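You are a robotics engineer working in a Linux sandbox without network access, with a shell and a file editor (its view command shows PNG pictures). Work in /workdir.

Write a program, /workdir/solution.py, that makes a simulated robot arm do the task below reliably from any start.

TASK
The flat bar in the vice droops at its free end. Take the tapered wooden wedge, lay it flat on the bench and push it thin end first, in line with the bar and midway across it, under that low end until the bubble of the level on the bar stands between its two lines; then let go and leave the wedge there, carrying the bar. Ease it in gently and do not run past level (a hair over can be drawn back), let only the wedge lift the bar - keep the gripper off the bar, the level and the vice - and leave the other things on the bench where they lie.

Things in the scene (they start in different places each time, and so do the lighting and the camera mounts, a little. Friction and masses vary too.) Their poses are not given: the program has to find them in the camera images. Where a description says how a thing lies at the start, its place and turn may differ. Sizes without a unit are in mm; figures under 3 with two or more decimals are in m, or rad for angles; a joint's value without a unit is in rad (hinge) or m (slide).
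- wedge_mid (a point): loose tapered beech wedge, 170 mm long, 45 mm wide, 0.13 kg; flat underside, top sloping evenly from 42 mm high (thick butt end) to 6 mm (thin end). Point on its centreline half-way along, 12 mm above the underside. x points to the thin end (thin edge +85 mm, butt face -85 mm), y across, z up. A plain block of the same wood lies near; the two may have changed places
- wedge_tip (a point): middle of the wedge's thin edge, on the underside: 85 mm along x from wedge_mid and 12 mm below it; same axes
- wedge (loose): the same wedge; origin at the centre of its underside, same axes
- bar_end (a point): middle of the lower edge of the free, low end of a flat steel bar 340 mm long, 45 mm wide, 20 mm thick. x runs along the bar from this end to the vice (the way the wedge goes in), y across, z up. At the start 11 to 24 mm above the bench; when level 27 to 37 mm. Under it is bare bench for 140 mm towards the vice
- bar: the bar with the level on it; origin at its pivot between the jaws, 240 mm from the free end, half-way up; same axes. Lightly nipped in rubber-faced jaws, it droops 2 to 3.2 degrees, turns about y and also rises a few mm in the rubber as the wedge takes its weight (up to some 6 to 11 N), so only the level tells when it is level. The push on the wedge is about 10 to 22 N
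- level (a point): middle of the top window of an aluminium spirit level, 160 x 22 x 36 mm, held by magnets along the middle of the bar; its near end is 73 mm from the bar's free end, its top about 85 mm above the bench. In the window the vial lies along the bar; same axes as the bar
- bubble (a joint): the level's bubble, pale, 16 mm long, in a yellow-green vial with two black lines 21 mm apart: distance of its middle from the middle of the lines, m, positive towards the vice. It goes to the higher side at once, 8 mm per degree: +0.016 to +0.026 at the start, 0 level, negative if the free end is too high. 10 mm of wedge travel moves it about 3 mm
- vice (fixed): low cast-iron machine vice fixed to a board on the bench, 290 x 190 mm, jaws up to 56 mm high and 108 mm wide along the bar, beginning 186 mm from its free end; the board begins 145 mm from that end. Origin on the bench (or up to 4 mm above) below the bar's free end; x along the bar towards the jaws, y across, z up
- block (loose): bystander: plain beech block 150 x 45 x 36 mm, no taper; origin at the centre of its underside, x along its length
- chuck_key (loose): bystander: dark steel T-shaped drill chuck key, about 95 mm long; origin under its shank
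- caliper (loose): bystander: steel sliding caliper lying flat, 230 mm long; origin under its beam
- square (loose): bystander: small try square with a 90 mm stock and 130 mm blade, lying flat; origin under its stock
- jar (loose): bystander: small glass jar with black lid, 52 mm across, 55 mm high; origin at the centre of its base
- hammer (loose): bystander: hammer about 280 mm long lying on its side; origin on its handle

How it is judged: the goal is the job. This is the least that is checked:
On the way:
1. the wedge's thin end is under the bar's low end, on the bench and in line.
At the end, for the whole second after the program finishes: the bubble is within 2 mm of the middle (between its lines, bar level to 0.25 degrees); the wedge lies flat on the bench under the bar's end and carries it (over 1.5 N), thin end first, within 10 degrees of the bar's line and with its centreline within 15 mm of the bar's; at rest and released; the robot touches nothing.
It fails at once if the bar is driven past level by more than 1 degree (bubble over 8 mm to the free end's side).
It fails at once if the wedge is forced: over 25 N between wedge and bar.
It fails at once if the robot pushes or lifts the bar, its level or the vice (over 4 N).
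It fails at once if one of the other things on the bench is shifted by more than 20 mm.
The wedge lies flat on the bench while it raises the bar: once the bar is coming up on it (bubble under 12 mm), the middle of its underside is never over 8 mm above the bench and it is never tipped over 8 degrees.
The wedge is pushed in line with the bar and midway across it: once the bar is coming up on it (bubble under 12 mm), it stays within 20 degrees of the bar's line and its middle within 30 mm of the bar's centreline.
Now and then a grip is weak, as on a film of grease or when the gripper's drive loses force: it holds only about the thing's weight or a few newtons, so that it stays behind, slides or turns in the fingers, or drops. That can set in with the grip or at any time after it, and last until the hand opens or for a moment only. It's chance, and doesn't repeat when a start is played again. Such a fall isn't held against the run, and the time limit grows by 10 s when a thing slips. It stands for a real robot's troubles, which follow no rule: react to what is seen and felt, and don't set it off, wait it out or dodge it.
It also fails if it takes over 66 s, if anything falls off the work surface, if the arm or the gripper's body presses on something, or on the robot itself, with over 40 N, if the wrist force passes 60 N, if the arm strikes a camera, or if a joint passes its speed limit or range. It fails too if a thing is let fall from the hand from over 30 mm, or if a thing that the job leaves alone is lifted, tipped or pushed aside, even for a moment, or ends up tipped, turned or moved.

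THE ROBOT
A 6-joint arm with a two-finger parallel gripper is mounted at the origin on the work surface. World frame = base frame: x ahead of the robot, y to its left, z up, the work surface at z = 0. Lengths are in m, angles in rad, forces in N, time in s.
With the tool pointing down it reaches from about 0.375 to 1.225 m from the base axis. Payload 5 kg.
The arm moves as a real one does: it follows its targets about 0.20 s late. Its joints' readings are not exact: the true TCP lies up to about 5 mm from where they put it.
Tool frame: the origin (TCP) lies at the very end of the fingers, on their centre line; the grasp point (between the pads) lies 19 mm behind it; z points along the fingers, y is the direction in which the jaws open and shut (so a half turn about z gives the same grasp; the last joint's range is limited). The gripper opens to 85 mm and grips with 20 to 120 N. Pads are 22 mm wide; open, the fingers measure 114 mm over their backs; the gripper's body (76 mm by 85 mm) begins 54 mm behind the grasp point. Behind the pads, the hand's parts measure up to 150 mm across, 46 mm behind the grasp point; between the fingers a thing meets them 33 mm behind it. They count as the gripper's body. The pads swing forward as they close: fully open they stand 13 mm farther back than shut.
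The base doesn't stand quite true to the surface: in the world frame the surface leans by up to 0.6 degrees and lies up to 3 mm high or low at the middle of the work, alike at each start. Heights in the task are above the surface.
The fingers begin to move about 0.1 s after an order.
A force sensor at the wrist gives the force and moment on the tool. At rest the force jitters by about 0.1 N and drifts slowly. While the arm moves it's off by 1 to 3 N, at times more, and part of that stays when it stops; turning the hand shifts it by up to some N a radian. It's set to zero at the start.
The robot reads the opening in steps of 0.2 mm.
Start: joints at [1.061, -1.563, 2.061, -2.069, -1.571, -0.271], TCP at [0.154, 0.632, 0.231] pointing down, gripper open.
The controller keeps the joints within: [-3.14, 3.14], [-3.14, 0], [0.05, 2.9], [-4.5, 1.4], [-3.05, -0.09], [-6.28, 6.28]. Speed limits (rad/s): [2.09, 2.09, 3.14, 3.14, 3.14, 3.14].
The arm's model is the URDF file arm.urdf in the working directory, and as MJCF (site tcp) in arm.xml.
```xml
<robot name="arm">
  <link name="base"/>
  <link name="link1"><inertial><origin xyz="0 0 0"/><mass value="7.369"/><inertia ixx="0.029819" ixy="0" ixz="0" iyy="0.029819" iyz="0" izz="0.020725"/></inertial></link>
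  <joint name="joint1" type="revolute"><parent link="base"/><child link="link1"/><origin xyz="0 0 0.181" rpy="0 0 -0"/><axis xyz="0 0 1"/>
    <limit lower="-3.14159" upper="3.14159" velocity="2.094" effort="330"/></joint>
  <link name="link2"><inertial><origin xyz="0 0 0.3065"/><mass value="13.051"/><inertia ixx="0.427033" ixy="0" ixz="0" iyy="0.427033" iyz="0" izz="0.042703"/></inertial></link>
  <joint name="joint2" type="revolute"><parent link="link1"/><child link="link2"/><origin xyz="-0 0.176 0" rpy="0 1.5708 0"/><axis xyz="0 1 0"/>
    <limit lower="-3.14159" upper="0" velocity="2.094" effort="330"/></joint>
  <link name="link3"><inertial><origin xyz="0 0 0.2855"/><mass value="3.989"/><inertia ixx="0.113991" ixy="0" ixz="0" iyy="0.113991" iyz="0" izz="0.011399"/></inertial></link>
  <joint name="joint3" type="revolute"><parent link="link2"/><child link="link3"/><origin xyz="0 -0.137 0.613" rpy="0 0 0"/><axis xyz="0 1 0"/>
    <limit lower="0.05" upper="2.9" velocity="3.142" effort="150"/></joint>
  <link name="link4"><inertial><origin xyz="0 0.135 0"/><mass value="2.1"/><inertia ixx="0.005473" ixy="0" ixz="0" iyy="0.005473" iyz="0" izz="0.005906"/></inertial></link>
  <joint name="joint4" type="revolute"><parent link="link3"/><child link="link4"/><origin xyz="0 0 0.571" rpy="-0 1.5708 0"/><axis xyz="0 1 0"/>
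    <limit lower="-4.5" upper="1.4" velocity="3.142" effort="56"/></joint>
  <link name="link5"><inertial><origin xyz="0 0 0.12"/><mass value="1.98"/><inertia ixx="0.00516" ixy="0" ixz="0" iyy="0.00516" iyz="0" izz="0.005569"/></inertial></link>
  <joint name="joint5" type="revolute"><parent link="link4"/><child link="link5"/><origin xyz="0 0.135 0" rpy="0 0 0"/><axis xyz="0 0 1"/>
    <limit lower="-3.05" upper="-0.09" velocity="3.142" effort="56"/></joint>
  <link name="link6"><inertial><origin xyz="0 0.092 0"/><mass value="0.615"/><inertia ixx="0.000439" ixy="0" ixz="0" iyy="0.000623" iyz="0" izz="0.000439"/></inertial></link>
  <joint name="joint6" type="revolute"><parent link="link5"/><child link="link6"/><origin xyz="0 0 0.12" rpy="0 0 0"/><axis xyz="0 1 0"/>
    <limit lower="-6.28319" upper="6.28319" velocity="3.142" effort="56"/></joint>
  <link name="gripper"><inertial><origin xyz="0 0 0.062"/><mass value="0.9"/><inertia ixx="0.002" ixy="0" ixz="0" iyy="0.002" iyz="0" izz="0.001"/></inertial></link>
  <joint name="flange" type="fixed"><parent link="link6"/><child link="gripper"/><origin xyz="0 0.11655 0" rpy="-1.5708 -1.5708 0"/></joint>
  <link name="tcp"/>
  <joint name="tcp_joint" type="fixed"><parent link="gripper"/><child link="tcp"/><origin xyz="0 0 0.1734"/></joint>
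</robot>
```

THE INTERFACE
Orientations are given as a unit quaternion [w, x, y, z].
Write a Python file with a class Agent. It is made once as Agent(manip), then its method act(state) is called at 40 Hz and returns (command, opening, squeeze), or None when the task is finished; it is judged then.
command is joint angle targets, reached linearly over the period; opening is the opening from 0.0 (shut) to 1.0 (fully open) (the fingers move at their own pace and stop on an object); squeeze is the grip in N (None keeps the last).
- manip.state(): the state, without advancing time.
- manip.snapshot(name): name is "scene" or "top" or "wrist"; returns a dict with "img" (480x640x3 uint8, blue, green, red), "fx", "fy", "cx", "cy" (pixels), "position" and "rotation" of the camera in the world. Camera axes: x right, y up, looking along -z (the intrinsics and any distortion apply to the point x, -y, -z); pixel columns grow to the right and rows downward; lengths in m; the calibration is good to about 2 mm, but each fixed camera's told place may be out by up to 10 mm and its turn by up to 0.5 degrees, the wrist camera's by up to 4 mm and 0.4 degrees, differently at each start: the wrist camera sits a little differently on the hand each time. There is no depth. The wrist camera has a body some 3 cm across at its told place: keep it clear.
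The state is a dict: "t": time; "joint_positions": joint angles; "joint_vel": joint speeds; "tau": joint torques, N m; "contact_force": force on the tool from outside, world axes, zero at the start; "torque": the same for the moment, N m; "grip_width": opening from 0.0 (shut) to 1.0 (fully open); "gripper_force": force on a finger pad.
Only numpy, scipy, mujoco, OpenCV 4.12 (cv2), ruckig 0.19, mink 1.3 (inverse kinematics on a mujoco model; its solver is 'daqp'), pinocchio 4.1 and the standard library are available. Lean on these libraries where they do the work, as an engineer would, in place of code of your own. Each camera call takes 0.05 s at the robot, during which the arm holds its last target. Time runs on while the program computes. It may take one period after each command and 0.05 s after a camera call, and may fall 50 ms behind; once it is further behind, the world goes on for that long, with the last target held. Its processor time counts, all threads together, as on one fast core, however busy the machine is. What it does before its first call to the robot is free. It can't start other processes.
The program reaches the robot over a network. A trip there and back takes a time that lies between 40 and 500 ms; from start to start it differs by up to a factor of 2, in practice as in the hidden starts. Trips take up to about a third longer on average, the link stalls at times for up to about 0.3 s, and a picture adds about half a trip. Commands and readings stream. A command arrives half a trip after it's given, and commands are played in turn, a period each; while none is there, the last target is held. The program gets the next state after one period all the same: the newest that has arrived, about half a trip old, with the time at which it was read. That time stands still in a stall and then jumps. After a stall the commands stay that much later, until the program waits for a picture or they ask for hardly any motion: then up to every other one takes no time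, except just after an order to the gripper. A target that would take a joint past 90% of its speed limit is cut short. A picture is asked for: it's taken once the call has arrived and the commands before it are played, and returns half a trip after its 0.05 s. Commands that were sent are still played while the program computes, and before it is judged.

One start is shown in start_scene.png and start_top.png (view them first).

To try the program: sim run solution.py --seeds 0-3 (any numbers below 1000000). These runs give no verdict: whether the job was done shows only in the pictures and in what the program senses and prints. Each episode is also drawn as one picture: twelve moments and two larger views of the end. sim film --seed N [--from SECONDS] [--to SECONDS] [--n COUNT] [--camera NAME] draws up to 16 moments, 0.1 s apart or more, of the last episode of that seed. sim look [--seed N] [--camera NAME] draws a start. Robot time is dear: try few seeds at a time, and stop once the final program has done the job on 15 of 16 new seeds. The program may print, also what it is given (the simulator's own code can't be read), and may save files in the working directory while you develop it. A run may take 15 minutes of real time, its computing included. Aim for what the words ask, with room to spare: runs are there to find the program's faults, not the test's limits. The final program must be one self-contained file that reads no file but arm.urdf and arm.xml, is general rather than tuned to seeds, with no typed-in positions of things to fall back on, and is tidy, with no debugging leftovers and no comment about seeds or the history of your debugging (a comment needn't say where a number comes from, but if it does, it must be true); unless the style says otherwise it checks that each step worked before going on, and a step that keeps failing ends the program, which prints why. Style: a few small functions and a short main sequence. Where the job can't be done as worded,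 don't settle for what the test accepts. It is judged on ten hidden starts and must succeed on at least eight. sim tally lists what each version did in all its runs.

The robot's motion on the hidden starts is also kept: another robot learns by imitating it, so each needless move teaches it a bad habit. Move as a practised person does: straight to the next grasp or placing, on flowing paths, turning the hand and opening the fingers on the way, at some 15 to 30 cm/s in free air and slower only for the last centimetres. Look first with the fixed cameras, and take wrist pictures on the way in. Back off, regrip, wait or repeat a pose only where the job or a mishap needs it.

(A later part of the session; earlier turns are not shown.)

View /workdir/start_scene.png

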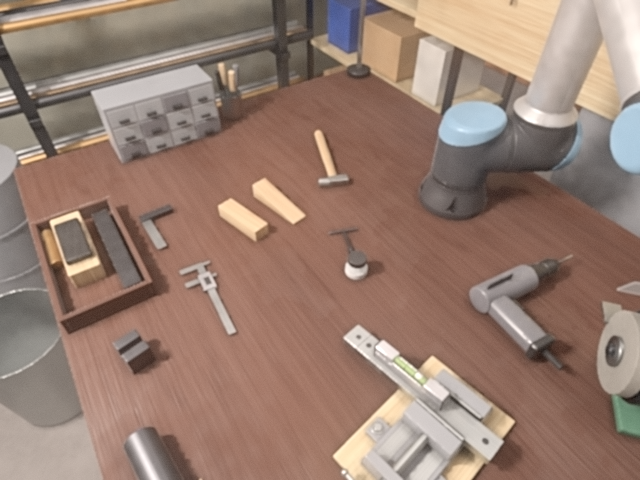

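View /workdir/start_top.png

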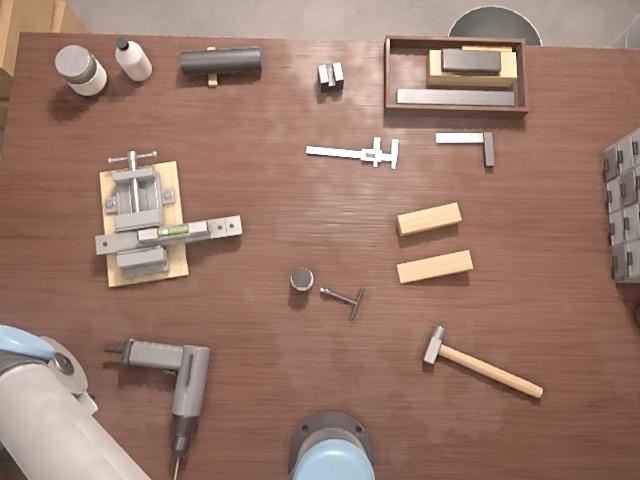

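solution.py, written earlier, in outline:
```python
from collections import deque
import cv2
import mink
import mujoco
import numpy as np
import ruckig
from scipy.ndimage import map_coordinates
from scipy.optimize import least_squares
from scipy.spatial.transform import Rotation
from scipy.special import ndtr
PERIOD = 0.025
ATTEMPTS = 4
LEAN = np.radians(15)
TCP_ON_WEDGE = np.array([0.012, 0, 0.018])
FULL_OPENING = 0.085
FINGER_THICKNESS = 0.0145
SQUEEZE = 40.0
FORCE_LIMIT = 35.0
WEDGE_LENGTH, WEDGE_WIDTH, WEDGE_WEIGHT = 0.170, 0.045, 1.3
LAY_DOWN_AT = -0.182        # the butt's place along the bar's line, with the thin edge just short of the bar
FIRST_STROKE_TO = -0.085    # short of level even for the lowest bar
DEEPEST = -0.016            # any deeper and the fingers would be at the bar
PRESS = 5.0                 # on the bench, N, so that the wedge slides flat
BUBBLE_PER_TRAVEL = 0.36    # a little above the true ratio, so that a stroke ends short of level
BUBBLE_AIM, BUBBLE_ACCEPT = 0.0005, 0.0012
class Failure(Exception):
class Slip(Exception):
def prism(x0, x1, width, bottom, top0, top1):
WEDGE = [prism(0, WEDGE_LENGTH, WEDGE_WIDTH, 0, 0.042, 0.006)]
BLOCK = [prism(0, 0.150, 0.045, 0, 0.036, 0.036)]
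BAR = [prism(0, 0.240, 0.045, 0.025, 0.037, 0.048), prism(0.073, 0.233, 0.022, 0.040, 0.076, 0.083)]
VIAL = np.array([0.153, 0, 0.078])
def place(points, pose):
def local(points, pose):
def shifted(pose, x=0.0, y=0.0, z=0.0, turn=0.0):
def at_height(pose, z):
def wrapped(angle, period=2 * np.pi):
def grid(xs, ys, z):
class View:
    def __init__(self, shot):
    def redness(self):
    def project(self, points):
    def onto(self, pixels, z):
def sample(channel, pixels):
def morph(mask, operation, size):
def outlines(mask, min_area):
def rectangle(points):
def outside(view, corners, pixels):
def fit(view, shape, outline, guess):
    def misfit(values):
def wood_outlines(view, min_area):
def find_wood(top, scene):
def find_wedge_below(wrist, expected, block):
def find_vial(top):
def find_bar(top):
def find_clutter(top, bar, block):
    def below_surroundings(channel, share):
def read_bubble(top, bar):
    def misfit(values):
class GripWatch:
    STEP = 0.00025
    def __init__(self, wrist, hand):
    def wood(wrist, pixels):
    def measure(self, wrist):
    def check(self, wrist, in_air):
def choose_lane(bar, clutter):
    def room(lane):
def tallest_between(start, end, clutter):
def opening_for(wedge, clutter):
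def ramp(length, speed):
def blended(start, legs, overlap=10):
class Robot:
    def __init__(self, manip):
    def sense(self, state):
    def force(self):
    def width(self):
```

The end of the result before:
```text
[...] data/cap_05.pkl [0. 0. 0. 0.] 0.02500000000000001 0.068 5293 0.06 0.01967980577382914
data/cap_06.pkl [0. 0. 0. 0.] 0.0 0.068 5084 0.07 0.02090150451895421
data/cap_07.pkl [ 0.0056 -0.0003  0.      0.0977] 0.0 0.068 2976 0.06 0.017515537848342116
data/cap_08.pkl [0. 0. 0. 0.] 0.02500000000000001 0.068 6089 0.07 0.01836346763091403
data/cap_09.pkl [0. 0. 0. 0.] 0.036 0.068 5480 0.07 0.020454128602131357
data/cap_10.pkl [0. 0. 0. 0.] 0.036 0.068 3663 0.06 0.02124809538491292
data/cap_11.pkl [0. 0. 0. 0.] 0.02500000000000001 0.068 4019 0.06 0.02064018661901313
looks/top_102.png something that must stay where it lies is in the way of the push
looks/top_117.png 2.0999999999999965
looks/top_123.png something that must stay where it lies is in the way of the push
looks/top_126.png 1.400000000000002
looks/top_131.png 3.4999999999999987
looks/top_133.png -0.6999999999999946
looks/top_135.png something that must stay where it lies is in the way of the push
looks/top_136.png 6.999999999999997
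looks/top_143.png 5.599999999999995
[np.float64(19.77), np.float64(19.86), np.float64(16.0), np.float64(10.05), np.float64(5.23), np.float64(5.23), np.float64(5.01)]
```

```bash
cd /workdir; cat > t3.py <<'E'
import solution as S
from solution import *
import pickle
c=pickle.load(open('data/cap_11.pkl','rb'));out=[]
_f=S.fit
def f(v,sh,o,g):
    global O,P; r=_f(v,sh,o,g);O=o;P=r;return r
S.fit=f
for n in('cap_00','cap_01','cap_07',102,123,135,136,143,133):
    s=pickle.load(open(f'data/{n}.pkl','rb'))['top'] if type(n)==str else dict(c['top'],img=cv2.imread(f'looks/top_{n}.png'))
    top=View(s)
    try: find_bar(top)
    except Failure: pass
    b=P[0];print(n,np.median(P[1]))
    x,y=top.project(place([-.04,0,.02],b)).astype(int);K=5
    im=cv2.resize(s['img'][y-45:y+45,x-70:x+60],None,fx=K,fy=K,interpolation=cv2.INTER_CUBIC)
    T=lambda p:((p-[x-70,y-45]+.5)*K).astype(np.int32)
    for p in T(O): cv2.circle(im,tuple(p),1,(0,0,255),-1)
    cl=find_clutter(top,b,np.array([2,2,0,0.]))
    for p in T(top.project(cl-np.outer(cl[:,2]<.03,[0,0,.015]))): cv2.circle(im,tuple(p),1,(255,100,0),-1)
    for w in(.0225,.037): cv2.polylines(im,[T(top.project(place([[0,w,.01],[-.19,w,.01],[-.19,-w,.01],[0,-w,.01]],b)))],True,(0,255,0))
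    cv2.polylines(im,[T(top.project(place(BAR[0][[1,3,7,5]],b)))],True,(255,255,0))
    out.append(im)
cv2.imwrite('pics/m.png',np.vstack([np.hstack(out[i:i+3]) for i in(0,3,6)]))
E
python t3.py
```

View /workdir/pics/m.png

```text
cap_00 4.992093460124721
Traceback (most recent call last):
  File "/workdir/t3.py", line 16, in <module>
    im=cv2.resize(s['img'][y-45:y+45,x-70:x+60],None,fx=K,fy=K,interpolation=cv2.INTER_CUBIC)
cv2.error: OpenCV(4.12.0) /io/opencv/modules/imgproc/src/resize.cpp:4208: error: (-215:Assertion failed) !ssize.empty() in function 'resize'
```

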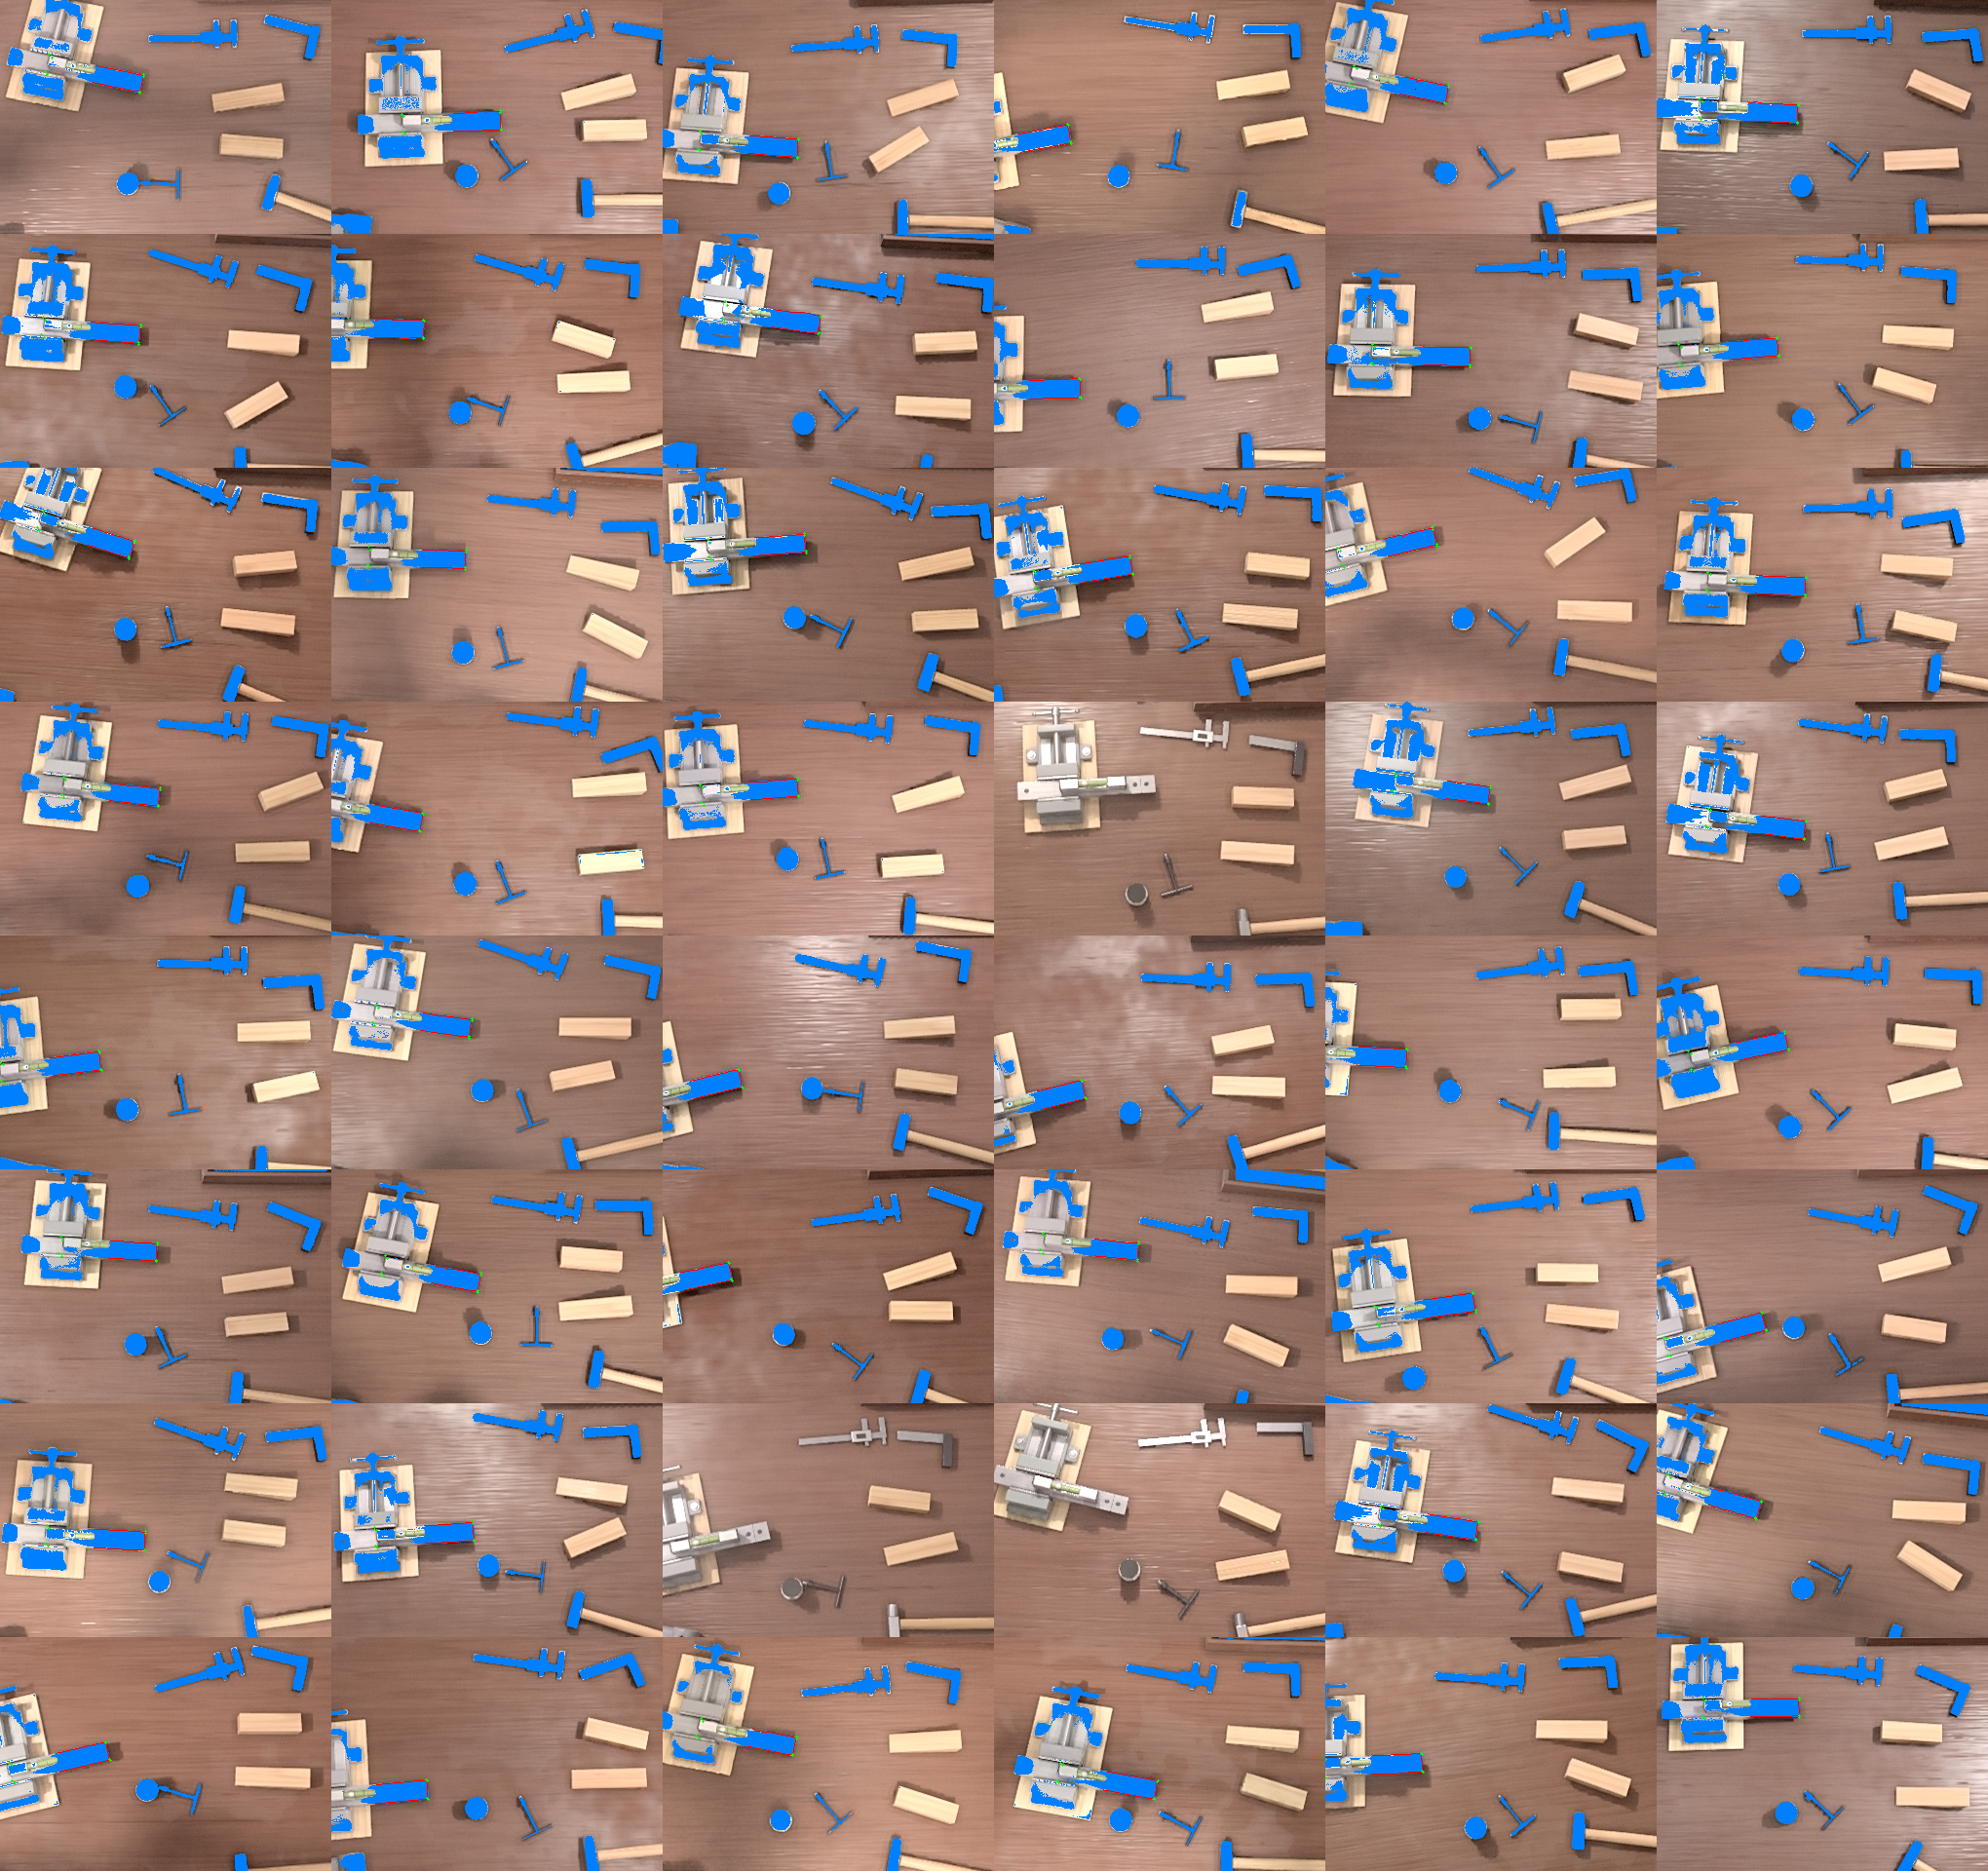

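```bash
cd /workdir; cat > t4.py <<'E'
from solution import *
import pickle,glob
c=pickle.load(open('data/cap_11.pkl','rb'))
for f in sorted(glob.glob('data/cap*'))+sorted(glob.glob('looks/*')):
    top=View(pickle.load(open(f,'rb'))['top'] if 'cap' in f else dict(c['top'],img=cv2.imread(f)))
    g = top.green - top.red
    green = morph((top.yellow > top.bench_yellow + 10) & (g > -8), cv2.MORPH_CLOSE, 7)
    r=[]
    for o in outlines(green,30):
        p,l,w=rectangle(top.onto(o,.078))
        if 0.035 < l < 0.10 and w < 0.03:
            px=top.project(p[None,:3]+[0,0,.078]);r.append((px[0].astype(int).tolist(),int(l*1e3),int(w*1e3),int(sample(top.yellow,px)[0]),int(sample(g,px)[0])))
    print(f[-10:-4],r)
E
python t4.py
```

```text
cap_00 [([11, 457], 42, 25, 33, 41), ([174, 259], 72, 19, 59, 13)]
cap_01 [([271, 181], 72, 19, 65, 13)]
cap_02 [([252, 188], 70, 17, 57, 12)]
cap_03 [([241, 197], 72, 19, 59, 12)]
cap_04 [([178, 226], 71, 16, 65, 17)]
cap_05 [([263, 230], 51, 16, 38, -6), ([268, 197], 71, 18, 61, 12)]
cap_06 [([223, 185], 69, 15, 49, 10)]
cap_07 [([195, 236], 72, 17, 60, 11)]
cap_08 [([200, 237], 70, 17, 66, 17)]
cap_09 [([220, 246], 74, 20, 69, 12), ([155, 236], 65, 25, 41, 0), ([214, 190], 53, 23, 45, -9)]
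cap_10 [([215, 210], 73, 18, 69, 16)]
cap_11 [([197, 223], 69, 14, 43, 8)]
op_100 [([251, 179], 69, 17, 53, 7)]
op_101 [([277, 232], 71, 16, 66, 13)]
op_102 [([242, 254], 67, 15, 55, 9)]
op_103 [([178, 257], 74, 19, 64, 9), ([176, 198], 61, 13, 46, -1)]
op_104 [([230, 190], 72, 17, 59, 13)]
op_105 [([247, 220], 69, 16, 50, 12), ([253, 163], 52, 19, 32, -6)]
op_106 [([248, 204], 68, 17, 61, 17)]
op_107 [([198, 202], 70, 16, 55, 13)]
op_108 [([265, 190], 69, 16, 51, 14)]
op_109 [([188, 267], 73, 18, 63, 14)]
op_110 [([251, 231], 69, 16, 59, 14)]
op_111 [([228, 227], 69, 16, 65, 13)]
op_112 [([243, 170], 68, 17, 55, 8)]
op_113 [([243, 198], 68, 16, 51, 11)]
op_114 [([249, 187], 72, 17, 57, 13)]
op_115 [([244, 216], 68, 15, 54, 12)]
op_116 [([216, 191], 74, 18, 64, 10)]
op_117 [([256, 225], 69, 16, 63, 13)]
op_118 [([268, 197], 71, 18, 66, 15)]
op_119 [([194, 219], 71, 17, 58, 15)]
op_120 [([244, 198], 70, 16, 59, 13)]
op_121 [([271, 192], 65, 16, 49, 5)]
op_122 [([275, 193], 67, 15, 41, 6)]
op_123 [([257, 230], 68, 16, 56, 12)]
op_124 [([485, 252], 44, 20, 38, -6), ([204, 243], 69, 15, 60, 14)]
op_125 [([247, 192], 74, 20, 57, 12)]
op_126 [([182, 269], 71, 16, 57, 13)]
op_127 [([194, 281], 72, 16, 54, 10)]
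op_128 [([185, 230], 72, 18, 65, 16)]
op_129 [([540, 351], 98, 6, 31, 0), ([238, 228], 69, 17, 64, 18)]
op_130 [([267, 186], 68, 19, 58, 14)]
op_131 [([257, 211], 70, 19, 67, 12)]
op_132 [([172, 224], 71, 19, 58, 10)]
op_133 [([253, 184], 71, 17, 57, 8)]
op_134 [([257, 252], 69, 17, 65, 17)]
op_135 [([213, 280], 72, 17, 61, 12)]
op_136 [([251, 245], 71, 16, 69, 14)]
op_137 [([250, 243], 69, 17, 55, 11)]
op_138 [([212, 250], 70, 16, 50, 7)]
op_139 [([242, 196], 68, 14, 51, 8)]
op_140 [([259, 228], 72, 15, 56, 11)]
op_141 [([199, 231], 45, 26, 42, -9), ([209, 198], 73, 18, 65, 13), ([173, 128], 56, 27, 42, -10)]
op_142 [([212, 238], 75, 19, 65, 11)]
op_143 [([198, 270], 75, 17, 58, 10)]
op_144 [([240, 206], 72, 18, 60, 7)]
op_145 [([264, 288], 58, 28, 38, 0), ([269, 252], 71, 15, 53, 12)]
op_146 [([204, 238], 48, 13, 50, 8)]
op_147 [([251, 178], 68, 17, 56, 16)]
```

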